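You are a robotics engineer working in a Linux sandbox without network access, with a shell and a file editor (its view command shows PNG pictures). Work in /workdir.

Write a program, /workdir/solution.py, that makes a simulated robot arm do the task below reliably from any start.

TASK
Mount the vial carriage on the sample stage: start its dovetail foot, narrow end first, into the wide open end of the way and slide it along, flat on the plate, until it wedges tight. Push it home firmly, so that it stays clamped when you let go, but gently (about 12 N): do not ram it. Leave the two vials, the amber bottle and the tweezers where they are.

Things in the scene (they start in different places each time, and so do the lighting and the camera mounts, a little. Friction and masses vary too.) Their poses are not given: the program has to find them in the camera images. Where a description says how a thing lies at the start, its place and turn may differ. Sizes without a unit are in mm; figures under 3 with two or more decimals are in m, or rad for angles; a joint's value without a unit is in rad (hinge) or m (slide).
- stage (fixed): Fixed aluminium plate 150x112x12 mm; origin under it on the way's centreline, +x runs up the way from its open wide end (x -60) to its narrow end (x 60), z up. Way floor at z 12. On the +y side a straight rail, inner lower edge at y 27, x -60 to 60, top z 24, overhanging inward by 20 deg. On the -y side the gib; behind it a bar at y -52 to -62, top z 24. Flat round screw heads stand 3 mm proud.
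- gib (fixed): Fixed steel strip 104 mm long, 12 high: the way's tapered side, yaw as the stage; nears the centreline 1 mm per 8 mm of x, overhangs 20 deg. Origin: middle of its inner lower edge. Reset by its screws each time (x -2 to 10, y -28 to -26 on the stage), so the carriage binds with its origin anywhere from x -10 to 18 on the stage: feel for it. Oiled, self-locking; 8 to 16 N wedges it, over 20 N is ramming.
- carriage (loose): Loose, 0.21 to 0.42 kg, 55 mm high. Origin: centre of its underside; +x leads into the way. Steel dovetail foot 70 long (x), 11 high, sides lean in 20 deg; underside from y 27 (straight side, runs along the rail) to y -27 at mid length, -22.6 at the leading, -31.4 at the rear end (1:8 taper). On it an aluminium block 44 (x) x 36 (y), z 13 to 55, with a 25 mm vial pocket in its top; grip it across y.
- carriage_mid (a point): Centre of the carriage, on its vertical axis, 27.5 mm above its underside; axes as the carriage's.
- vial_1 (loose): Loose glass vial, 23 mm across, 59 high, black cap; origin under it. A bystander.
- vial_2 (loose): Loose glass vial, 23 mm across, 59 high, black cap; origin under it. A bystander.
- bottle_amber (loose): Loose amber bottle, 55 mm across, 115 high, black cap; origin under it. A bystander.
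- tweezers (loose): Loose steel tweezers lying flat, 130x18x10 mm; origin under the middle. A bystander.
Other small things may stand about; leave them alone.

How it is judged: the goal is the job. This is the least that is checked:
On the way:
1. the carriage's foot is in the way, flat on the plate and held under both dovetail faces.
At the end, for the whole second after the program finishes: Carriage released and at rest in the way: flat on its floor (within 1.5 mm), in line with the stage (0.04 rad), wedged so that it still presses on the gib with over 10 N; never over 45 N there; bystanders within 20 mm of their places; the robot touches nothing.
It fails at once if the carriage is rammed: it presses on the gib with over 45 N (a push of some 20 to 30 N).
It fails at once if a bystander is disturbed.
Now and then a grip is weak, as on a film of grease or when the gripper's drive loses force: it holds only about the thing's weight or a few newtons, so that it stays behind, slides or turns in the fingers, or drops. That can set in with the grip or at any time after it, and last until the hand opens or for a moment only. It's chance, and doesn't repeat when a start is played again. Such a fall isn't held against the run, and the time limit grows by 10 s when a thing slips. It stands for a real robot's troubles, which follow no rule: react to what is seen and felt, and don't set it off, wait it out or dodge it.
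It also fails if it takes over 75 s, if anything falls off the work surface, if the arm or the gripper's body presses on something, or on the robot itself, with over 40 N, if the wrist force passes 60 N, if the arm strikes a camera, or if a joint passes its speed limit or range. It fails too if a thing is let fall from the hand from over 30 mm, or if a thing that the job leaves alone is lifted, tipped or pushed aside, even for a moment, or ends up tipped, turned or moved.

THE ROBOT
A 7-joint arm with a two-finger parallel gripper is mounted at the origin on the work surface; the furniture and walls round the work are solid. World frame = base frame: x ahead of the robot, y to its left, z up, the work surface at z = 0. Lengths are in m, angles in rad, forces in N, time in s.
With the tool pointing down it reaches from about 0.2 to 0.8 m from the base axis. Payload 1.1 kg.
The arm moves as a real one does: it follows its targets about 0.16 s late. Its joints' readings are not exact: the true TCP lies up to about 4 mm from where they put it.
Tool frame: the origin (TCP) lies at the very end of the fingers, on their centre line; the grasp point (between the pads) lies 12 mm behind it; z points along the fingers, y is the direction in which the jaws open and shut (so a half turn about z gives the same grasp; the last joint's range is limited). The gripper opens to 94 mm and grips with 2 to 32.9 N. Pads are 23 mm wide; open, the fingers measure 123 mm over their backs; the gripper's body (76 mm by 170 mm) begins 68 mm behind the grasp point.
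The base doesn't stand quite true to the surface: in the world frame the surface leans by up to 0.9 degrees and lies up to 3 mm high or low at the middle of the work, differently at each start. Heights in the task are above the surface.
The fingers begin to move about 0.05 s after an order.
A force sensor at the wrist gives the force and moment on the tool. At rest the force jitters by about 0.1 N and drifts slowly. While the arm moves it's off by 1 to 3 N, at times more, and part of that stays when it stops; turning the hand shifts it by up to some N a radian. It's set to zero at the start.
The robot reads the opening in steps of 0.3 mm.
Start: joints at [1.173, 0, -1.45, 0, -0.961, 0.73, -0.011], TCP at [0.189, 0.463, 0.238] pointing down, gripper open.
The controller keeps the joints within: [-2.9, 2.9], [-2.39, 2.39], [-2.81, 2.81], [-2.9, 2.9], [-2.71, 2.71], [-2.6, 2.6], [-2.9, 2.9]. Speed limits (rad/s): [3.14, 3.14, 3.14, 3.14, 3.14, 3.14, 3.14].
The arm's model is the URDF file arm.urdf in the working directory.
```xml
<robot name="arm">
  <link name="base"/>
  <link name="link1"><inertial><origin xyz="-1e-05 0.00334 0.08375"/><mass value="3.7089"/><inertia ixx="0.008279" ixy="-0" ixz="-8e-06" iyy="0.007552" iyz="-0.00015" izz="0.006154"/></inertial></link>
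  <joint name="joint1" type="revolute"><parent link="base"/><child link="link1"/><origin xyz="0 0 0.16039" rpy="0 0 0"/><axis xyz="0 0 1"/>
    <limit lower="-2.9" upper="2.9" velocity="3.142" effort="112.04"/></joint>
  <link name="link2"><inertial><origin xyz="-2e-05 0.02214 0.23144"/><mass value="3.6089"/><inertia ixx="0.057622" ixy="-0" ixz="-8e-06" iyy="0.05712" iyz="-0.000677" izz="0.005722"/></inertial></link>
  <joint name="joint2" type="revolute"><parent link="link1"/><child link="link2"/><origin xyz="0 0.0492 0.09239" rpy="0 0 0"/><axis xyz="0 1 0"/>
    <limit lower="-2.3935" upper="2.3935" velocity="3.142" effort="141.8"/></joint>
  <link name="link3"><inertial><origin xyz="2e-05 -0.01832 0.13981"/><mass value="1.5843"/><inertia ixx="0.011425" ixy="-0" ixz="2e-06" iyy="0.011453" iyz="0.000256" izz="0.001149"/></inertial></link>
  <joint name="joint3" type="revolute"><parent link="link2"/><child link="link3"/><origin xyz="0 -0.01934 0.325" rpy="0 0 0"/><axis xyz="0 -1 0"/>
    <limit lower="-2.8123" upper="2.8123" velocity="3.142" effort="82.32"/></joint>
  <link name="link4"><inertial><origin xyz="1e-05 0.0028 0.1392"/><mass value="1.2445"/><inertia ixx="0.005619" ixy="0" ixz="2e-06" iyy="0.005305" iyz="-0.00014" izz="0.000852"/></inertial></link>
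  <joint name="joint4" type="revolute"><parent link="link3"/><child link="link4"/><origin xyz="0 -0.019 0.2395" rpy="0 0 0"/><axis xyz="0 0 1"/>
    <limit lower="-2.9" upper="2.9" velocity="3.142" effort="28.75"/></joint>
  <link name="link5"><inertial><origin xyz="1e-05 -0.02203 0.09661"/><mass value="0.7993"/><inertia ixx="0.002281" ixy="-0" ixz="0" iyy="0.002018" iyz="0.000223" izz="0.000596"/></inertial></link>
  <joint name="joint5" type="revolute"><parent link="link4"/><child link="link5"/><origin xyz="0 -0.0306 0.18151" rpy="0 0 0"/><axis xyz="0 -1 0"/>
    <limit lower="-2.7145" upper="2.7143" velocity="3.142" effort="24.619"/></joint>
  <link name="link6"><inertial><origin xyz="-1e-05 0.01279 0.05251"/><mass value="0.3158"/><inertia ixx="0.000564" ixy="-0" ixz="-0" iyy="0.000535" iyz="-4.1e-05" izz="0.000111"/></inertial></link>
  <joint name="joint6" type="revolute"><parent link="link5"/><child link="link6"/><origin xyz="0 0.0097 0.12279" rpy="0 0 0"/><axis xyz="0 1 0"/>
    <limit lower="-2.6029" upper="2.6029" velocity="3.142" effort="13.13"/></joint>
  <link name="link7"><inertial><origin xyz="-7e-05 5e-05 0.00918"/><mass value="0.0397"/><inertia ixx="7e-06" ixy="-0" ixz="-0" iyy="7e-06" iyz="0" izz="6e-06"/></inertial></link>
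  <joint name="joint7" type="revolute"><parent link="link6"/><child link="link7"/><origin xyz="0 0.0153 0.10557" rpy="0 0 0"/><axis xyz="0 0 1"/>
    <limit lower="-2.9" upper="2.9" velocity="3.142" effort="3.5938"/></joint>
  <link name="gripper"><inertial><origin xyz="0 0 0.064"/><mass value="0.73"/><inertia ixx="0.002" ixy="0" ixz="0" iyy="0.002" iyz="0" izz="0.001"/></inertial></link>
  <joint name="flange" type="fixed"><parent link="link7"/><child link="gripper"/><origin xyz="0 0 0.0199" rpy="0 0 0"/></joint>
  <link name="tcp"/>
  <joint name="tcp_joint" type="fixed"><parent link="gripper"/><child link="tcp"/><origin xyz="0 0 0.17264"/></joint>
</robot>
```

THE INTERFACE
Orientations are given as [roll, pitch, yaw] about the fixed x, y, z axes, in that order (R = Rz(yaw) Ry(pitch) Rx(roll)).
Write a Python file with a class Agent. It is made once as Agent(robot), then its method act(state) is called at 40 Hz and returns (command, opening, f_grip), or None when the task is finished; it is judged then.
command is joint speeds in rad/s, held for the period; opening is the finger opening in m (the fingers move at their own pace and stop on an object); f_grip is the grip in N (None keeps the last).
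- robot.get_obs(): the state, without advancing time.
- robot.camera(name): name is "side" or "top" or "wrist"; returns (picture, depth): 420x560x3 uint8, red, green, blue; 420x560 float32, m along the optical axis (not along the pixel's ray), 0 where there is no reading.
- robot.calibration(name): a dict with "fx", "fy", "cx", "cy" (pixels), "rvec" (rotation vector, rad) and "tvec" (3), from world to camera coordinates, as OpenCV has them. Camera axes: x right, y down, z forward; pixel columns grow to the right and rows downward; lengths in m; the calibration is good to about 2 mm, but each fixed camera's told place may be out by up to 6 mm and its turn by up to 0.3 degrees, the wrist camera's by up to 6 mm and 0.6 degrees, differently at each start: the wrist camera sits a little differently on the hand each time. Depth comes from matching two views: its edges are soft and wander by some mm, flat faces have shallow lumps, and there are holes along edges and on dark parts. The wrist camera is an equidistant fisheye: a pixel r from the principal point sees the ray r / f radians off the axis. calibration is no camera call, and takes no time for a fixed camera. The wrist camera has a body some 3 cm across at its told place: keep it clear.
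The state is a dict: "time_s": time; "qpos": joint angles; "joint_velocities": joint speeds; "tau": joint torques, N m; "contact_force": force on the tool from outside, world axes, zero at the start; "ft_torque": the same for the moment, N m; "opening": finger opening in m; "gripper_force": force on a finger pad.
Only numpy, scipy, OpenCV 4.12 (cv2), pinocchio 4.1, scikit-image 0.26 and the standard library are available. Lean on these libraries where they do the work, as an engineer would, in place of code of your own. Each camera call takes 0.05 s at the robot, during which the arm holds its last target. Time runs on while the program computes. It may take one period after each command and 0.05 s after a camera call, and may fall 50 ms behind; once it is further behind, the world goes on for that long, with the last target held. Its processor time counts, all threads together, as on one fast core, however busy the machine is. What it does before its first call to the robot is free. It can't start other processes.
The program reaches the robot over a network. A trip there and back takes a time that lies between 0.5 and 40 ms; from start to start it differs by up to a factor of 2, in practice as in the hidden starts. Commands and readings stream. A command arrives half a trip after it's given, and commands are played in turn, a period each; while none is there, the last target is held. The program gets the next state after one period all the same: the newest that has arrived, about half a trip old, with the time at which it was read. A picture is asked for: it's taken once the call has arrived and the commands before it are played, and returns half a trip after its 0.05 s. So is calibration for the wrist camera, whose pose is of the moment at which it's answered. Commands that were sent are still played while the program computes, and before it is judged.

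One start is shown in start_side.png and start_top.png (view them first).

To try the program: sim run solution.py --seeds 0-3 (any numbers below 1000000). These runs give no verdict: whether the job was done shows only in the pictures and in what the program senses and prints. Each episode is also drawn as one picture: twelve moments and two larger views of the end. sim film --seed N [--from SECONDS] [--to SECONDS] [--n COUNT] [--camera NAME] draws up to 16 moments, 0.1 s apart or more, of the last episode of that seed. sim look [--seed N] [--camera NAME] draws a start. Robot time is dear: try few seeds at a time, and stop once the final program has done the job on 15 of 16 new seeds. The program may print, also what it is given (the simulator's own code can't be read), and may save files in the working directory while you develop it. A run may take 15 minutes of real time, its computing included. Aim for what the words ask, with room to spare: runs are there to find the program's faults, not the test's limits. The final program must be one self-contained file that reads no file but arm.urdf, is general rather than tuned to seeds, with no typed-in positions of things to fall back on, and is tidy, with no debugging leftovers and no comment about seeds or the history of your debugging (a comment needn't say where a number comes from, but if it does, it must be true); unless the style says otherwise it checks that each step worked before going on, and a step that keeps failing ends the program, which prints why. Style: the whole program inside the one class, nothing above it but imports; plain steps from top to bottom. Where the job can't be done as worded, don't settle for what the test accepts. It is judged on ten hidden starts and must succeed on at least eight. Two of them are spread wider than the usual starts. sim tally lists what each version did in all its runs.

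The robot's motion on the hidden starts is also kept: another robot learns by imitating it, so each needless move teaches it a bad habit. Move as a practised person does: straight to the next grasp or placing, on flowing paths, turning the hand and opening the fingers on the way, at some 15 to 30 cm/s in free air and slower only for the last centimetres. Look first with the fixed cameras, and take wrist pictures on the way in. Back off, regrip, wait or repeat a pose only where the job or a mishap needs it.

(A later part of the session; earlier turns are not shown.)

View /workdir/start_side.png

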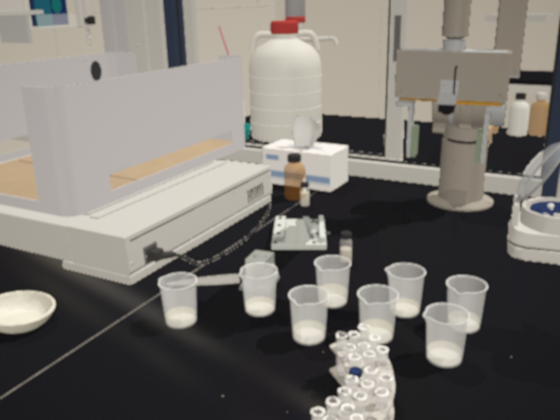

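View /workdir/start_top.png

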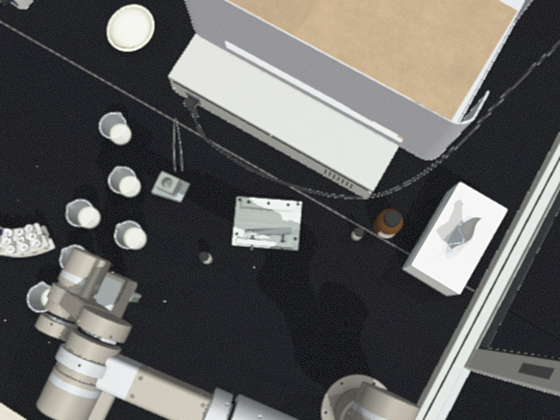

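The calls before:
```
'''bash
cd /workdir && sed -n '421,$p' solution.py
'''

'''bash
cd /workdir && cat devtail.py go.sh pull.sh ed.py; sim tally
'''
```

```text
            at_carriage = self.vector(pose, self.bearing(pose))
            mouth = self.stage * self.planar(*self.entry[0]) * self.planar(0, 0, flip)
            at_stage = self.vector(mouth, self.bearing(mouth))
            strain = max(abs(at_carriage[5] - self.bearing(pose)), abs(at_stage[5] - self.bearing(mouth)) + 0.05)
            turning = abs(at_carriage[5] - self.yaw_before) + abs(at_stage[5] - at_carriage[5])
            options.append((turning + (2.5 if flip and not self.has_gripped else 0) + 100 * max(0.0, strain - self.TURN_LIMIT), at_carriage))
        return min(options, key=lambda o: o[0])[1]

    def finger_gap(self):
        """An opening that clears the block and whatever stands beside it."""
        about = self.apply(self.carriage.inverse() * self.stage, np.c_[self.standing, np.zeros(len(self.standing))])
        room = np.min(np.abs(about[np.abs(about[:, 0]) < 0.02, 1]), initial=1.0)
        return float(np.clip(2 * (room - 0.022), 0.046, 0.060))

    def viewpoint(self, margin, then_grip):
        """The handiest hand target from which the wrist camera sees the carriage and the way's mouth."""
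        goal = self.grasp(0.055) if then_grip else self.waypoint
        shifts = np.arange(-0.2, 0.201, 0.025)
        turns = np.arange(-1.5, 1.51, 0.15) if then_grip else [0.0]
        grid = np.stack(np.meshgrid(shifts, shifts, [0.12, 0.15, 0.18, 0.21], turns), -1).reshape(-1, 4)
        grid += [goal[0], goal[1], self.stage.translation[2], goal[5]]
        grid = grid[np.abs(grid[:, 3] - np.arctan2(grid[:, 1], grid[:, 0])) < self.TURN_LIMIT]
        corners = np.array(self.FOOT[:4] + self.box(-22, 22, -18, 18, 13, 55)[4:]) / 1000
        sights = [self.apply(self.carriage, corners + margin * np.sign(corners) * [1, 1, 0])]
        trailing = np.cos(goal[5] - self.vector(self.carriage)[5]) < 0
        crowded = self.clearance(np.array([-0.099, -0.006, 0]), self.standing) < 0.02
        if then_grip and (trailing or crowded):
            sights.append(self.apply(self.stage, np.array([(-80, 50, 12), (-80, -70, 12), (20, 50, 12), (20, -70, 12), (-125, 0, 59)]) / 1000))
        offset = np.vstack(sights)[None] - grid[:, None, :3]
        flat = (offset[..., 0] + 1j * offset[..., 1]) * np.exp(-1j * grid[:, 3:])
        eye = self.camera_on_hand.translation
        rays = np.stack([flat.real, flat.imag, offset[..., 2]], -1) - eye
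        hidden = self.out_of_sight(rays).sum(1)

        legs = [(grid - end[[0, 1, 2, 5]]) * [1, 1, 1, 0.15] for end in ([self.waypoint, goal] if then_grip else [goal])]
        distance = np.linalg.norm(rays * [1.5, 1.5, 1], axis=2)
        cost = sum(np.linalg.norm(leg, axis=1) for leg in legs) + 0.4 * (distance[:, 0] + distance[:, -1]) + hidden
        tall = spatial.cKDTree(self.apply(self.stage, self.scenery[self.scenery[:, 2] > 0.085])[::4, :2])
        for x, y, z, yaw in grid[np.argsort(cost)]:
            if z > self.stage.translation[2] + 0.17 or tall.query([x, y])[0] > 0.07:
                return np.array([x, y, z, 0, 0, yaw])

    def out_of_sight(self, rays):
        """Which rays from the wrist camera, in hand axes, miss its picture or meet the hand."""
        x, y, z = np.moveaxis(rays, -1, 0)
        eye = self.camera_on_hand.translation
        own = rays @ self.camera_on_hand.rotation
        scale = np.arctan2(r := np.hypot(own[..., 0], own[..., 1]), own[..., 2]) / (r + 1e-9)
        outside = (np.abs(own[..., 0] * scale) > 0.78) | (own[..., 1] * scale < -0.62) | (x < 0.9 * z)
        to_bracket = (0.102 - eye[2]) / z
        bracket = (eye[0] + x * to_bracket < 0.056) & (np.abs(eye[1] + y * to_bracket) < 0.016)
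        to_fingers = (0.013 - eye[0]) / np.minimum(x, -1e-6)
        fingers = (eye[2] + z * to_fingers > 0) & (np.abs(eye[1] + y * to_fingers) < 0.047)
        return outside | bracket | fingers

    def clearance(self, poses, points, fingers=True):
        """Least gap between points and the carriage's outline, for planar poses [..., (x, y, yaw)]."""
        if not len(points):
            return np.ones(poses.shape[:-1])
        local = (points[:, 0] + 1j * points[:, 1] - (poses[..., :1] + 1j * poses[..., 1:2])) * np.exp(-1j * poses[..., 2:])
        x, y = local.real, local.imag
        gaps = [(np.abs(x) - 0.035, np.maximum(y - 0.027, (x / 8 - 0.027 - y) * 0.992))]
        if fingers:
            gaps.append((np.abs(x) - 0.013, np.abs(y) - 0.033))
        return np.min([np.where((a > 0) & (b > 0), np.hypot(a, b), np.maximum(a, b)).min(-1) for a, b in gaps], 0)

    def plan_entry(self, slews=(-0.8, 0.8)):
        """Planar path into the mouth of the way: straight, or slewed round whatever stands before it."""
        along = np.arange(0, 0.0441, 0.002)[:, None]
        lower = np.r_[[-0.06, 0.027] + along * [1, 0], self.gib + [-0.052, -0.0065] + along * [1, 1 / 8]]
        upper = lower + 0.0044 * np.sign(-lower) * [0, 1]
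        ends = np.r_[[-0.06, 0.027] + along[1:7:2] * [0, 1], self.gib + [-0.052, -0.0065] - along[1:7:2] * [0, 1]]
        angles = np.linspace(-1.6, 1.6, 5)
        screws = np.vstack([np.c_[-0.068 + 0.0045 * np.sin(angles), side * (0.04 - 0.0045 * np.cos(angles))] for side in (1, -1)])
        lower = np.r_[lower, ends, screws]
        near = self.standing[np.hypot(self.standing[:, 0] + 0.1, self.standing[:, 1]) < 0.075]

        def knots(p):
            end = np.multiply.outer([-0.048, -0.0025, 0], np.ones_like(p[0]))
            return np.stack([p[:3].T, p[3:].T, end.T], -2)

        def gaps(p):
            k = knots(p)
            share = np.linspace(0, 1, 7)[:-1, None]
            path = np.concatenate([k[..., i:i + 1, :] * (1 - share) + k[..., i + 1:i + 2, :] * share for i in (0, 1)], -2)
            to_stage = np.minimum(self.clearance(path, lower, False).min(-1), self.clearance(k[..., 0, :], upper, False))
            return to_stage, self.clearance(path, near).min(-1)

        def cost(p):
            to_stage, to_things = gaps(p)
            short = np.maximum([0.003 - to_stage, 0.25 * (0.009 - to_things), 0.0035 - to_things, 10 * (p[0] + 0.008 - p[3])], 0)
            return 1e6 * np.sum(short ** 2, 0) + 2 * np.abs(p[2]) + 2 * np.abs(p[5])

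        best = np.array([-0.099, -0.006, 0, -0.082, -0.0052, 0])
        if gaps(best)[1] < 0.009:
            bounds = [(-0.1, -0.07), (-0.025, 0.025), slews, (-0.085, -0.055), (-0.012, 0.008), np.multiply(slews, 0.6)]
            best = optimize.differential_evolution(cost, bounds, popsize=10, maxiter=70, x0=best, rng=0, polish=False,
                                                   strategy="rand1bin", mutation=(0.3, 0.7), recombination=0.9,
                                                   vectorized=True, updating="deferred").x
        self.entry = knots(best)
        self.gap_to_stage, self.gap_to_things = gaps(best)

    def plan_carry(self, turn):
        """Shortest low sweep, as rows of (x, y, z, yaw) on the stage, that keeps clear of what stands about."""
        start = self.vector(self.stage.inverse() * self.carriage)[[0, 1, 5]]
        start[2] += 2 * np.pi * round((turn - start[2]) / (2 * np.pi))
        end = self.entry[0]
        share = np.linspace(0, 1, 15)[:, None]
        shifts = np.arange(-0.12, 0.121, 0.03)
        bends = np.stack(np.meshgrid(shifts, shifts, np.array([-0.5, 0, 0.5]) * (end[2] - start[2])), -1).reshape(-1, 1, 3)
        paths = start + share * (end - start) + 2 * share * (1 - share) * bends
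        near = self.standing[np.linalg.norm(self.standing - (start[:2] + end[:2]) / 2, axis=1) < np.linalg.norm(end[:2] - start[:2]) / 2 + 0.1]
        near = np.unique(np.round(near / 0.004), axis=0) * 0.004
        straight = paths[len(paths) // 2]
        if self.clearance(straight, near).min() > 0.018:
            paths = straight[None]
        gaps = self.clearance(paths, near)
        wanted = np.minimum(0.018, np.minimum(gaps[:, :1] + 0.04 * share.T, gaps[:, -1:] + 0.04 * (1 - share.T)))
        short = np.max(wanted - gaps, 1)
        best = np.argmin(np.linalg.norm(np.diff(paths, axis=1) * [1, 1, 0.03], axis=2).sum(1) + 20 * short)
        height, path = self.CARRY_HEIGHT, paths[best]
        if short[best] > 0.006:
            height, path = 0.08, straight
        self.route = np.insert(path, 2, height, axis=1)
        self.route = np.r_[self.route, [np.insert(end, 2, self.CARRY_HEIGHT)]]

    # ------------------------------------------------------------------ seeing

    def picture(self, name):
        """A view: grey picture, depth and world points, with the camera's lens and pose."""
        before = self.robot.get_obs()
        colour, depth = self.robot.camera(name)
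        if name == "top":
            lens = self.robot.calibration(name)
            return self.view(name, colour, depth, lens, self.camera_pose(lens))
        after = self.robot.get_obs()
        share = np.clip(1 - 0.05 / max(after["time_s"] - before["time_s"], 1e-3), 0, 1)
        hand = self.hand(before["qpos"] + share * (after["qpos"] - before["qpos"]))
        return self.view(name, colour, depth * np.float32(self.depth_scale), self.lens, hand * self.camera_on_hand)

    @staticmethod
    def camera_pose(lens):
        return pin.SE3(pin.exp3(np.ravel(lens["rvec"])), np.ravel(lens["tvec"])).inverse()

    def view(self, name, colour, depth, lens, pose):
        if name not in self.rays:
            v, u = np.indices(depth.shape, np.float32)
            x, y = (u - lens["cx"]) / lens["fx"], (v - lens["cy"]) / lens["fy"]
            r = np.hypot(x, y) + 1e-9
            stretch = np.tan(r) / r if name == "wrist" else 1
            self.rays[name] = np.dstack([x * stretch, y * stretch, np.ones_like(x)]).astype(np.float32)
        return {"name": name, "lens": lens, "pose": pose, "depth": depth,
                "grey": cv2.cvtColor(colour, cv2.COLOR_RGB2GRAY).astype(np.float32),
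                "cloud": cv2.transform(self.rays[name] * depth[..., None], pose.homogeneous[:3])}

    def calibrate_wrist_camera(self):
        """Fit the camera's place on the hand, and its depth scale, to flat faces of the open gripper."""
        colour, depth = self.robot.camera("wrist")
        self.lens = self.robot.calibration("wrist")
        told = self.hand().inverse() * self.camera_pose(self.lens)
        cloud = self.view("wrist", colour, depth, self.lens, told)["cloud"] * 1000
        keep = (depth > 0.02) & (depth < 0.17) & (np.abs(cloud[..., 1]) > 19)
        keep &= (cloud[..., 2] < 98) | (np.arange(depth.shape[1]) % 8 == 0)
        eye = told.translation * 1000
        points = cloud[keep] - eye
        # Axis, level and extent in (x, |y|, z) of the body's side, the pads' sides, the fingers' insides, the pads' tops.
        faces = [(0, 22.0, (0, 25, 105), (0, 70, 115)), (0, 11.5, (0, 48.5, 12), (0, 54, 47)),
                 (1, 55.65, (-6, 0, 60), (8, 0, 84)), (2, 52.0, (-6, 51, 0), (10, 54.5, 0))]
        fix = np.zeros(7)
        for band, free in [(8, 3)] * 3 + [(4, 3)] * 2 + [(2, 7)] * 2 + [(1.5, 7)] * 2:
            arms = points @ pin.exp3(fix[3:6]).T * (1 + fix[6])
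            folded = arms + eye + fix[:3]
            side = np.sign(folded[:, 1])
            folded[:, 1] *= side
            rows = []
            for axis, level, low, high in faces:
                unit = np.eye(3)[axis]
                near = np.all((folded > low + unit * (level - band)) & (folded < high + unit * (level + band)), axis=1)
                normal = np.outer(side[near] ** (axis == 1), unit)
                miss = level - folded[near, axis]
                weight = 1 / np.sqrt(near.sum() * (1 + (3 * miss / band) ** 2))
                rows.append(np.c_[normal, np.cross(arms[near], normal), np.sum(arms[near] * normal, 1), miss] * weight[:, None])
            rows = np.vstack(rows)
            fix[:free] += np.linalg.lstsq(rows[:, :free], rows[:, 7], rcond=None)[0]
        if np.abs(fix[:3]).max() > 9 or np.abs(fix[3:]).max() > 0.025:
            raise LookupError("the wrist camera's view of the gripper does not fit")
        self.camera_on_hand = pin.SE3(pin.exp3(fix[3:6]) @ told.rotation, (eye + fix[:3]) / 1000)
        self.depth_scale = 1 + fix[6]

    def study(self, view):
        """Locate the stage, the carriage and what stands about in a wrist view. Yields between parts."""
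        yield
        table, height = self.level_stage(view)
        yield
        self.refine_stage(view)
        yield
        solid = view["depth"] > 0.17
        guesses = []
        for patch in self.patches(solid & (height > 0.046) & (height < 0.09) & (view["grey"] > 60), 300, 20000):
            points = view["cloud"][patch]
            centre, size, yaw = self.rectangle(points)
            miss = np.abs(size - [0.046, 0.038]).sum() + 0.1 * np.linalg.norm(centre - self.carriage.translation[:2])
            guesses.append((miss, centre, yaw, points[height[patch] > np.percentile(height[patch], 90) - 0.009]))
        if not guesses or min(g[0] for g in guesses) > 0.03:
            raise LookupError("the wrist camera does not show the carriage standing upright")
        _, centre, yaw, top = min(guesses, key=lambda g: g[0])
        lid = self.fit_plane(top, [0.003, 0.0015, 0.001])
        level = np.linalg.norm(lid[:2] - table[:2]) < 0.06
        if level:
            lid = table + [0, 0, (lid - table) @ np.r_[centre, 1]]
        pose = self.on_table(lid, centre, yaw) * self.frame([0, 0, -0.055, 0, 0, 0])

        # On the dark table its outline tells its ends apart. On the stage it faces as it last did.
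        raised = pose.translation[2] - table @ np.r_[pose.translation[:2], 1] > 0.004
        facing = pose.rotation[:, 0] @ self.carriage.rotation[:, 0] > 0
        fits = []
        for turn in [0 if facing else np.pi] if raised else [0, np.pi]:
            yield
            fits.append(self.fit(view, self.carriage_shape, pose * self.planar(0, 0, turn),
                                 [0, 1, 2, 5] if level else range(6), 0.005, 0.002, by_depth=raised))
        carriage, support = max(fits, key=lambda f: f[1])
        if support < 30:
            raise LookupError("the carriage's outline does not fit the wrist picture")
        if not self.stage_seen and not self.has_gripped:
            shifted = (self.stage.translation + carriage.translation - self.carriage.translation)[:2]
            self.stage = self.on_table(table, shifted, self.vector(self.stage)[5])
        self.carriage = carriage
        yield
        self.find_standing(view, height, solid)
        yield
        self.away = self.find_way_off(view, height)

    def level_stage(self, view):
        """Stand the stage and the carriage on the table as the wrist camera now sees it."""
        table, height = self.find_table(view, view["pose"].translation, 0.3, 0.002)
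        stage = self.on_table(table, self.stage.translation[:2], self.vector(self.stage)[5])
        self.stage, self.carriage = stage, stage * self.stage.inverse() * self.carriage
        return table, height

    def refine_stage(self, view):
        """Refit the stage and its gib, if enough of them shows."""
< truncated lines 242-265 >
...se:
                outlines.append(np.unique(np.round(points[:, 0] / 0.003) + 1j * np.round(points[:, 1] / 0.003)).view(float).reshape(-1, 2) * 0.003)
        in_hand_axes = self.camera_on_hand.rotation @ view["pose"].rotation.T
        unseen = self.out_of_sight((self.apply(self.stage, self.scenery) - view["pose"].translation) @ in_hand_axes.T)
        self.standing = np.vstack(outlines + [self.scenery[unseen, :2]])

    def find_way_off(self, view, height):
        """Level unit direction away from anything that lies right against the foot, or zero."""
        points = self.apply(self.carriage.inverse(), view["cloud"][(view["grey"] > 85) & (np.abs(height - 0.005) < 0.008)])
        points = points[np.abs(points[:, :2]).max(1) < 0.047]
        points = points[self.clearance(np.zeros((len(points), 3)) - points * [1, 1, 0], np.zeros((1, 2)), False) < 0.011]
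        swollen = self.carriage_shape[2] + [0, 0, 0, 0.0015]
        points = points[~self.blocked(swollen, self.carriage.actInv(view["pose"].translation), points)]
        if len(points) < 4:
            return np.zeros(2)
        x, y, _ = np.median(points, 0)
        return (self.carriage.rotation @ ([-np.sign(x), 0, 0] if abs(x) > 0.035 else [0, -np.sign(y), 0]))[:2]

    def find_foot_end(self, view):
        """(x, z) in the hand frame of the top edge of the foot's end that shows past the bracket."""
        to_hand = self.camera_on_hand * view["pose"].inverse()
        x, y, z = self.apply(to_hand, view["cloud"][100:300, 220:340].reshape(-1, 3)).T
        ledge = (np.abs(y) < 0.012) & (x > 0.015) & (x < 0.05) & (z > -0.042) & (z < 0)
        if ledge.sum() < 150:
            return None
        ledge &= np.abs(z - np.median(z[ledge])) < 0.002
        end = np.percentile(x[ledge], 98)
        return np.array([end, np.median(z[ledge & (x > end - 0.006)])])

    def candidates(self, view, mask, table, height, wanted):
        """Poses of the patches that are like wanted = (length, width, median height, top height), best first."""
        found = []
        for patch in self.patches((mask > 0) & (view["depth"] > 0), 200, 6000):
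            centre, size, yaw = self.rectangle(view["cloud"][patch])
            miss = np.abs(np.r_[size, np.percentile(height[patch], [50, 90])] - wanted).sum()
            found.append((miss, self.on_table(table, centre, yaw)))
        return [pose for miss, pose in sorted(found, key=lambda f: f[0]) if miss < 0.06]

    def find_table(self, view, centre, radius, noise):
        """The table's plane z = ax + by + c round a place, and each pixel's height above it."""
        points = view["cloud"][::3, ::3][((view["depth"] > 0.1) & (view["grey"] < 75))[::3, ::3]]
        points = points[(np.abs(points[:, 2]) < 0.025) & (np.linalg.norm(points[:, :2] - centre[:2], axis=1) < radius)]
        if len(points) < 300:
            raise LookupError("the table does not show")
        plane = self.fit_plane(points, noise * np.array([4, 2, 1]))
        return plane, view["cloud"] @ np.float32([-plane[0], -plane[1], 1]) - np.float32(plane[2])

    @staticmethod
    def fit_plane(points, bands):
        rows = np.c_[points[:, :2], np.ones(len(points))]
        plane = np.linalg.lstsq(rows, points[:, 2], rcond=None)[0]
        for band in bands:
            near = np.abs(rows @ plane - points[:, 2]) < band
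            plane = np.linalg.lstsq(rows[near], points[near, 2], rcond=None)[0]
        return plane

    @staticmethod
    def patches(mask, smallest, largest):
        """Pixel indices of each connected patch whose size is within the bounds."""
        _, labels, stats, _ = cv2.connectedComponentsWithStats(mask.astype(np.uint8))
        for label, (left, top, width, height, size) in list(enumerate(stats))[1:]:
            if smallest < size < largest:
                rows, columns = np.nonzero(labels[top:top + height, left:left + width] == label)
                yield rows + top, columns + left

    @staticmethod
    def rectangle(points):
        """Centre, (length, width) and yaw of the smallest rectangle round points seen from above."""
        centre, size, angle = cv2.minAreaRect(np.float32(points[:, :2] * 1000))
        return np.array(centre) / 1000, np.sort(size)[::-1] / 1000, np.radians(angle + 90 * (size[0] < size[1]))

    def fit(self, view, shape, pose, free, reach, last_reach, by_depth=False):
        """Fit the free axes of a pose so that a shape's outline lies on edges and its faces on the depth.

        Edges are steps from bright to the dark table or, by_depth, from near to far. Returns the pose
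        and the number of outline points that agree.
        """
        edges, spots, walls = shape
        depth, free = view["depth"], list(free)
        image = -1e4 * np.where(depth > 0, depth, cv2.dilate(depth, None, iterations=2)) if by_depth else view["grey"]
        for span in np.geomspace(reach, last_reach, 7):
            eye = pose.actInv(view["pose"].translation)
            sight = eye - edges[:, 0]
            rim = edges[np.sum(sight * edges[:, 2], 1) * np.sum(sight * edges[:, 3], 1) < 0]
            out = np.cross(rim[:, 1], eye - rim[:, 0])
            out *= (np.sign(np.sum(out * (rim[:, 2] + rim[:, 3]), 1)) / np.linalg.norm(out, axis=1))[:, None]
            offsets = np.linspace(-1, 1, 21) * (span + 0.001)
            pixels, expected = self.project(view, self.apply(pose, rim[:, :1] + offsets[:, None] * out[:, None]))
            profile = self.sample(image, pixels, 1)
            fall = np.nan_to_num(-np.diff(profile)).clip(0)
            middles = (offsets[1:] + offsets[:-1]) / 2
            # In the sharp wrist picture a shaded side makes two steps; the outline is the outer one.
            dimmed = np.minimum(profile, profile[:, -1:] + 40) if view["name"] == "wrist" and not by_depth else profile
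            peak = middles[ndimage.uniform_filter1d(np.nan_to_num(-np.diff(dimmed)), 3, axis=1).argmax(1), None]
            fall *= np.abs(middles - peak) < max(0.75 * last_reach, 0.2 * span)
            miss = fall @ middles / (fall.sum(1) + 1e-6)
            seen = self.sample(depth, pixels, 0)
            good = (fall.sum(1) > 25) & np.isfinite(profile).all(1) & ~np.any((seen > 0) & (seen < expected - 0.012 - 2 * span), 1)
            if not by_depth:
                good &= (profile[:, -1] < 0.6 * profile[:, 0]) & ~self.blocked(walls, eye, rim[:, 0] + 0.0003 * out)

            facing = spots[np.sum((eye - spots[:, 0]) * spots[:, 1], 1) > 0.5 * np.linalg.norm(eye)]
            pixels = self.project(view, self.apply(pose, facing[:, 0]))[0].round().astype(int).clip(0, np.array(depth.shape[::-1]) - 1)
            gap = np.sum((self.apply(pose.inverse(), view["cloud"][pixels[:, 1], pixels[:, 0]]) - facing[:, 0]) * facing[:, 1], 1)
            close = np.abs(gap) < span + 0.002

            points, normals = np.r_[rim[good, 0], facing[close, 0]], np.r_[out[good], facing[close, 1]]
            error = np.r_[miss[good], gap[close]]
            weight = np.r_[np.ones(good.sum()), np.full(close.sum(), 0.5)] / (1 + (3 * error / span) ** 2) ** 0.75
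            rows = np.c_[normals, np.cross(points, normals) / 0.03][:, free] * weight[:, None]
            step = np.zeros(6)
            step[free] = np.linalg.solve(rows.T @ rows + 0.02 * np.eye(len(free)), rows.T @ (error * weight))
            pose = pose * pin.SE3(pin.exp3(step[3:] / 0.03), step[:3])
        return pose, float(np.sum(np.exp(-(miss[good] / (0.4 * last_reach)) ** 2)))

    @staticmethod
    def blocked(walls, eye, points):
        """Which lines of sight through points pass through a prism of a shape."""
        rate = np.einsum("ik,pwk->ipw", points - eye, walls[..., :3])
        crossing = (walls[..., 3] - walls[..., :3] @ eye) / rate
        return np.any(np.where(rate < 0, crossing, -np.inf).max(2) < np.where(rate > 0, crossing, np.inf).min(2), 1)

    def project(self, view, points):
        """Pixels and depths of world points."""
        x, y, z = np.moveaxis(self.apply(view["pose"].inverse(), points), -1, 0)
        r = np.hypot(x, y) + 1e-12
        scale = np.arctan2(r, z) / r if view["name"] == "wrist" else 1 / z
        lens = view["lens"]
        return np.stack([lens["cx"] + lens["fx"] * scale * x, lens["cy"] + lens["fy"] * scale * y], -1), z

    @staticmethod
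    def sample(image, pixels, order):
        return ndimage.map_coordinates(image, [pixels[..., 1], pixels[..., 0]], order=order, cval=np.nan)

    @staticmethod
    def box(x0, x1, y0, y1, z0, z1):
        return [(x, y, z) for z in (z0, z1) for x, y in ((x1, y1), (x0, y1), (x0, y0), (x1, y0))]

    @staticmethod
    def shape(*prisms):
        """Prisms as edge samples (point, direction, both normals), face samples (point, normal) and planes."""
        faces = [(3, 2, 1, 0), (4, 5, 6, 7)] + [(i, (i + 1) % 4, (i + 1) % 4 + 4, i + 4) for i in range(4)]
        edges, spots, walls = [], [], []
        for corners in np.array(prisms, float) / 1000:
            normals = [np.cross(corners[c] - corners[a], corners[d] - corners[b]) for a, b, c, d in faces]
            normals /= np.linalg.norm(normals, axis=1, keepdims=True)
            walls.append([np.r_[normal, normal @ corners[face[0]]] for normal, face in zip(normals, faces)])
            for i, face in enumerate(faces):
                a, b, c, d = corners[list(face)]
                us, vs = (np.linspace(0.0025 / s, 1 - 0.0025 / s, max(2, int(s / 0.005)))
                          for s in np.linalg.norm([b - a, d - a], axis=1))
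                spots += [[(a + u * (b - a)) * (1 - v) + (d + u * (c - d)) * v, normals[i]] for u in us for v in vs]
                for j in range(i):
                    ends = corners[[k for k in face if k in faces[j]]]
                    if len(ends):
                        length = np.linalg.norm(ends[1] - ends[0])
                        along = (ends[1] - ends[0]) / length
                        edges += [[ends[0] + s * along, along, normals[i], normals[j]]
                                  for s in np.arange(0.003, length - 0.0029, 0.002)]
        return np.array(edges), np.array(spots), np.array(walls)

    # ------------------------------------------------------------------ moving

    def move(self, goal, speed, watch=None, until=None, turn_speed=2.0):
        """Head for a hand target. Returns a little before the hand is there, so that moves blend."""
        while not np.allclose(self.waypoint, goal, atol=1e-7, rtol=0) and not (until and until()):
            if watch:
                watch()
            yield self.advance(goal, speed, turn_speed)

    def finish(self, watch=None):
        """Play out the blend, so that the target comes to rest."""
        yield from self.wait_until(lambda: np.allclose(self.target, self.waypoint, atol=1e-4, rtol=0), 1.0, watch)

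    def wait_until(self, condition, patience, watch=None):
        for _ in range(round(patience / self.PERIOD)):
            if watch:
                watch()
            if condition():
                return
            yield self.advance(self.waypoint, 0.0)

    def advance(self, goal, speed, turn_speed=2.0):
        """Step the waypoint straight towards a goal; the target is a running mean of recent waypoints."""
        gap = goal - self.waypoint
        periods = max(np.linalg.norm(gap[:3]) / max(speed, 1e-9), np.linalg.norm(gap[3:]) / turn_speed) / self.PERIOD
        self.waypoint = self.waypoint + gap / max(periods, 1.0)
        self.recent.append(self.waypoint)
        return self.drive(self.blend @ np.array(self.recent))

    def restart_path(self, target):
        self.target = self.waypoint = target
        self.recent = deque([target] * len(self.blend), maxlen=len(self.blend))

    def drive(self, target, pressing=False):
        """Joint speeds that bring the joints' targets to a hand target in one period."""
        self.target = target
        goal = self.frame(target)
        q = self.joints.copy()
        for _ in range(2):
            hand = self.hand(q)
            jacobian = pin.computeFrameJacobian(self.arm, self.arm_data, q, self.tcp, pin.LOCAL_WORLD_ALIGNED)
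            error = np.r_[goal.translation - hand.translation, pin.log3(goal.rotation @ hand.rotation.T)]
            q += jacobian.T @ np.linalg.solve(jacobian @ jacobian.T + 1e-5 * np.eye(6), error)
        q = np.clip(q, self.arm.lowerPositionLimit + 0.03, self.arm.upperPositionLimit - 0.03)
        step = q - self.joints
        step /= max(1.0, np.abs(step).max() / (2.5 * self.PERIOD))
        self.joints = self.joints + step

        # A joint that reverses is led through its friction. At low speed the servo takes that over.
        side = np.clip(self.friction_side + step / 0.0005, -1, 1)
        lead = self.lead * (1 - self.PERIOD / 0.22 * (np.abs(step).max() < 0.3 * self.PERIOD))
        lead += self.SLACK * (side - self.friction_side) / 2 * (not pressing)
        speeds = (step + lead - self.lead) / self.PERIOD
        self.friction_side, self.lead = side, lead
        return speeds

    def hand(self, joints=None):
        """The hand's frame at given joints, or as now read."""
        pin.framesForwardKinematics(self.arm, self.arm_data, self.state["qpos"] if joints is None else joints)
        return self.arm_data.oMf[self.tcp] * self.hand_in_tool

    def lag(self):
        return np.linalg.norm(self.hand().translation - self.waypoint[:3])

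    def on_stage(self, hand=None):
        """The held carriage's pose on the stage, for a hand frame or as now read."""
        return self.vector(self.stage.inverse() * (self.hand() if hand is None else hand) * self.held)

    def holding(self, x, y, z, yaw, pitch=0.0):
        """Hand target that puts the held carriage at a pose on the stage."""
        hand = self.stage * self.frame([x, y, z, 0, pitch, yaw]) * self.held.inverse()
        return self.vector(hand, self.waypoint[5])

    # ------------------------------------------------------------------ frames

    @staticmethod
    def frame(vector):
        return pin.SE3(pin.rpy.rpyToMatrix(*map(float, vector[3:])), np.array(vector[:3], float))

    def planar(self, x, y, yaw=0.0):
        return self.frame([x, y, 0, 0, 0, yaw])

    @staticmethod
    def vector(pose, near_yaw=0.0):
        roll, pitch, yaw = pin.rpy.matrixToRpy(pose.rotation)
        return np.r_[pose.translation, roll, pitch, near_yaw + (yaw - near_yaw + np.pi) % (2 * np.pi) - np.pi]

    def on_table(self, plane, place, yaw):
        """The frame that stands on a plane at a place."""
        lean = pin.exp3(np.arctan([plane[1], -plane[0], 0.0]))
        return pin.SE3(lean, np.r_[place, plane @ np.r_[place, 1]]) * self.planar(0, 0, yaw)

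    @staticmethod
    def bearing(pose):
        """The hand's yaw, at a pose's place, at which the last joint is in the middle of its range."""
        return np.arctan2(pose.translation[1], pose.translation[0])

    @staticmethod
    def apply(pose, points):
        return points @ pose.rotation.T + pose.translation
```

```text


import pickle, os, time
Base=Agent
class Agent(Base):
    def __init__(s,r):
        s.log=[];s.views=[];s.phase='';s.id=os.getpid();super().__init__(r)
    def act(s,st):
        t=time.process_time();out=super().act(st)
        if out is None:
            pickle.dump((s.log,s.views),open('data/r_%d.pkl'%s.id,'wb'));print('id',s.id);return None
        d=dict(st=st,q=s.joints.copy(),target=s.target,phase=s.phase,cpu=time.process_time()-t,hand=s.hand().homogeneous,stage=s.stage.homogeneous)
        if hasattr(s,'zero'):d['w']=s.wrench(1)
        if hasattr(s,'held'):d['c']=s.vector(s.stage.inverse()*s.hand()*s.held);d['ct']=s.vector(s.stage.inverse()*s.frame(s.target)*s.held)
        s.log.append(d);return out
    def picture(s,n):
        v=super().picture(n);s.views.append(dict(name=n,lens=v['lens'],pose=v['pose'].homogeneous,depth=v['depth'],grey=v['grey'].astype('uint8'),phase=s.phase,t=s.state['time_s'],coh=getattr(s,'camera_on_hand',v['pose']).homogeneous,stage=getattr(s,'stage',v['pose']).homogeneous,carriage=getattr(s,'carriage',v['pose']).homogeneous));return v
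    def find_foot_end(s,v):
        e=super().find_foot_end(v);print('   %.2f foot end'%s.state['time_s'],None if e is None else (e*1e3).round(1));return e
K=np.array([1e3]*3+[57.3]*3)
np.set_printoptions(precision=1,suppress=True,linewidth=200)
def wrap(n):
    def f(s,*a,**k):
        s.phase=n;t=s.state['time_s'];old=s.stage
        try: yield from getattr(Base,n)(s,*a,**k)
        finally:
            x=''
            if n=='look':x='carriage on stage %s gib %s bind %.1f'%(s.vector(s.stage.inverse()*s.carriage)*K,s.gib*1e3,s.binding_point()*1e3)
            if n=='pick' and hasattr(s,'held'):x='held %s off %s entry %s'%(s.vector(s.held)*K,(s.vector(s.hand().inverse()*s.carriage)*K)[[1,5]],str((s.entry[0]*[1e3,1e3,57.3]).round(1))+' gaps %.1f %.1f'%(s.gap_to_stage*1e3,s.gap_to_things*1e3))
            if n=='carry':x='route h %.0f stage moved %s gib %s'%(s.route[0,2]*1e3,s.vector(old.inverse()*s.stage)*K,s.gib*1e3)
            if n in('lower','slide'):x='at %s w %s'%(s.vector(s.stage.inverse()*s.hand()*s.held)*K,s.wrench()*[1,1,1,100,100,100])
            print('%5.2f-%5.2f %s %s'%(t,s.state['time_s'],n,x))
    setattr(Agent,n,f)
for n in 'look pick carry square_up lower slide set_down let_go'.split():wrap(n)
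def run(s):
    first=s.robot.camera('wrist')[0],s.robot.camera('top')[0];home=s.vector(s.hand())
    yield from Base.run(s)
    print('   done at %.2f'%s.state['time_s']);s.phase='home'
    yield from s.move(s.waypoint+[0,0,.06,0,0,0],.3);yield from s.move(home,.3);s.opening=.094;yield from s.finish();yield from s.wait_until(lambda:False,.5)
    pickle.dump((first,(s.robot.camera('wrist')[0],s.robot.camera('top')[0])),open('data/d_%d.pkl'%s.id,'wb'))
Agent.run=run
FAULT=None
_act=Agent.act
def act(s,st):
    out=_act(s,st)
    if out is None or not FAULT or getattr(s,'spent',0):return out
    kind,phase,delay,dur=FAULT;v,op,f=out
    if s.phase==phase and not hasattr(s,'t0') and op==0:s.t0=st['time_s']+delay
    if hasattr(s,'t0') and st['time_s']>=s.t0:
        if op>0 or st['time_s']>s.t0+dur:s.spent=1
        elif kind=='weak':f=2.
        else:op=.038
    return v,op,f
Agent.act=act
cat solution.py devtail.py > dev.py; sim run dev.py --seeds $1
cat solution.py devtail.py pull.py > dev.py; echo "FAULT=${2:-None}" >> dev.py; sim run dev.py --seeds $1 | grep -v "foot end\|let_go\|drawn\|printed\| lower \|pick held\|carry route" | tee out.txt
s=open('solution.py').read()
def rep(a,b,new):
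    global s
    i=s.index(a);j=s.index(b,i);s=s[:i]+new+s[j:]
def sub(a,b):
    global s
    assert s.count(a)==1,(a,s.count(a));s=s.replace(a,b)
def save():open('solution.py','w').write(s)
versions 1-9: 40 runs
version 10, dev.py: 1 runs, on seeds 8; peak wrist force 14 N, highest fall 0 mm, largest shift of a thing to be left alone 0 mm
version 11, dev.py: 1 runs, on seeds 1; peak wrist force 16 N, highest fall 1 mm, largest shift of a thing to be left alone 0 mm
version 12, dev.py: 3 runs, on seeds 10-12; peak wrist force 33 N, highest fall 0 mm, largest shift of a thing to be left alone 0 mm
version 13, dev.py: 3 runs, on seeds 2,10,13; peak wrist force 13 N, highest fall 0 mm, largest shift of a thing to be left alone 0 mm
version 14, dev.py: 3 runs, on seeds 2,10-11; peak wrist force 16 N, highest fall 0 mm, largest shift of a thing to be left alone 0 mm
version 15, dev.py: 3 runs, on seeds 2,10,12; peak wrist force 15 N, highest fall 0 mm, largest shift of a thing to be left alone 0 mm
version 16, dev.py: 1 runs, on seeds 10; peak wrist force 25 N, highest fall 0 mm, largest shift of a thing to be left alone 0 mm
version 17, dev.py: 1 runs, on seeds 14; peak wrist force 26 N, highest fall 0 mm, largest shift of a thing to be left alone 0 mm
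version 18, dev.py: 1 runs, on seeds 15; peak wrist force 33 N, highest fall 9 mm, largest shift of a thing to be left alone 0 mm
version 19, dev.py: 1 runs, on seeds 10; peak wrist force 15 N, highest fall 0 mm, largest shift of a thing to be left alone 0 mm
version 20, dev.py: 1 runs, on seeds 14; peak wrist force 17 N, highest fall 0 mm, largest shift of a thing to be left alone 0 mm
version 21, dev.py: 1 runs, on seeds 15; peak wrist force 17 N, highest fall 12 mm, largest shift of a thing to be left alone 0 mm
The program as it stands hasn't run.
```

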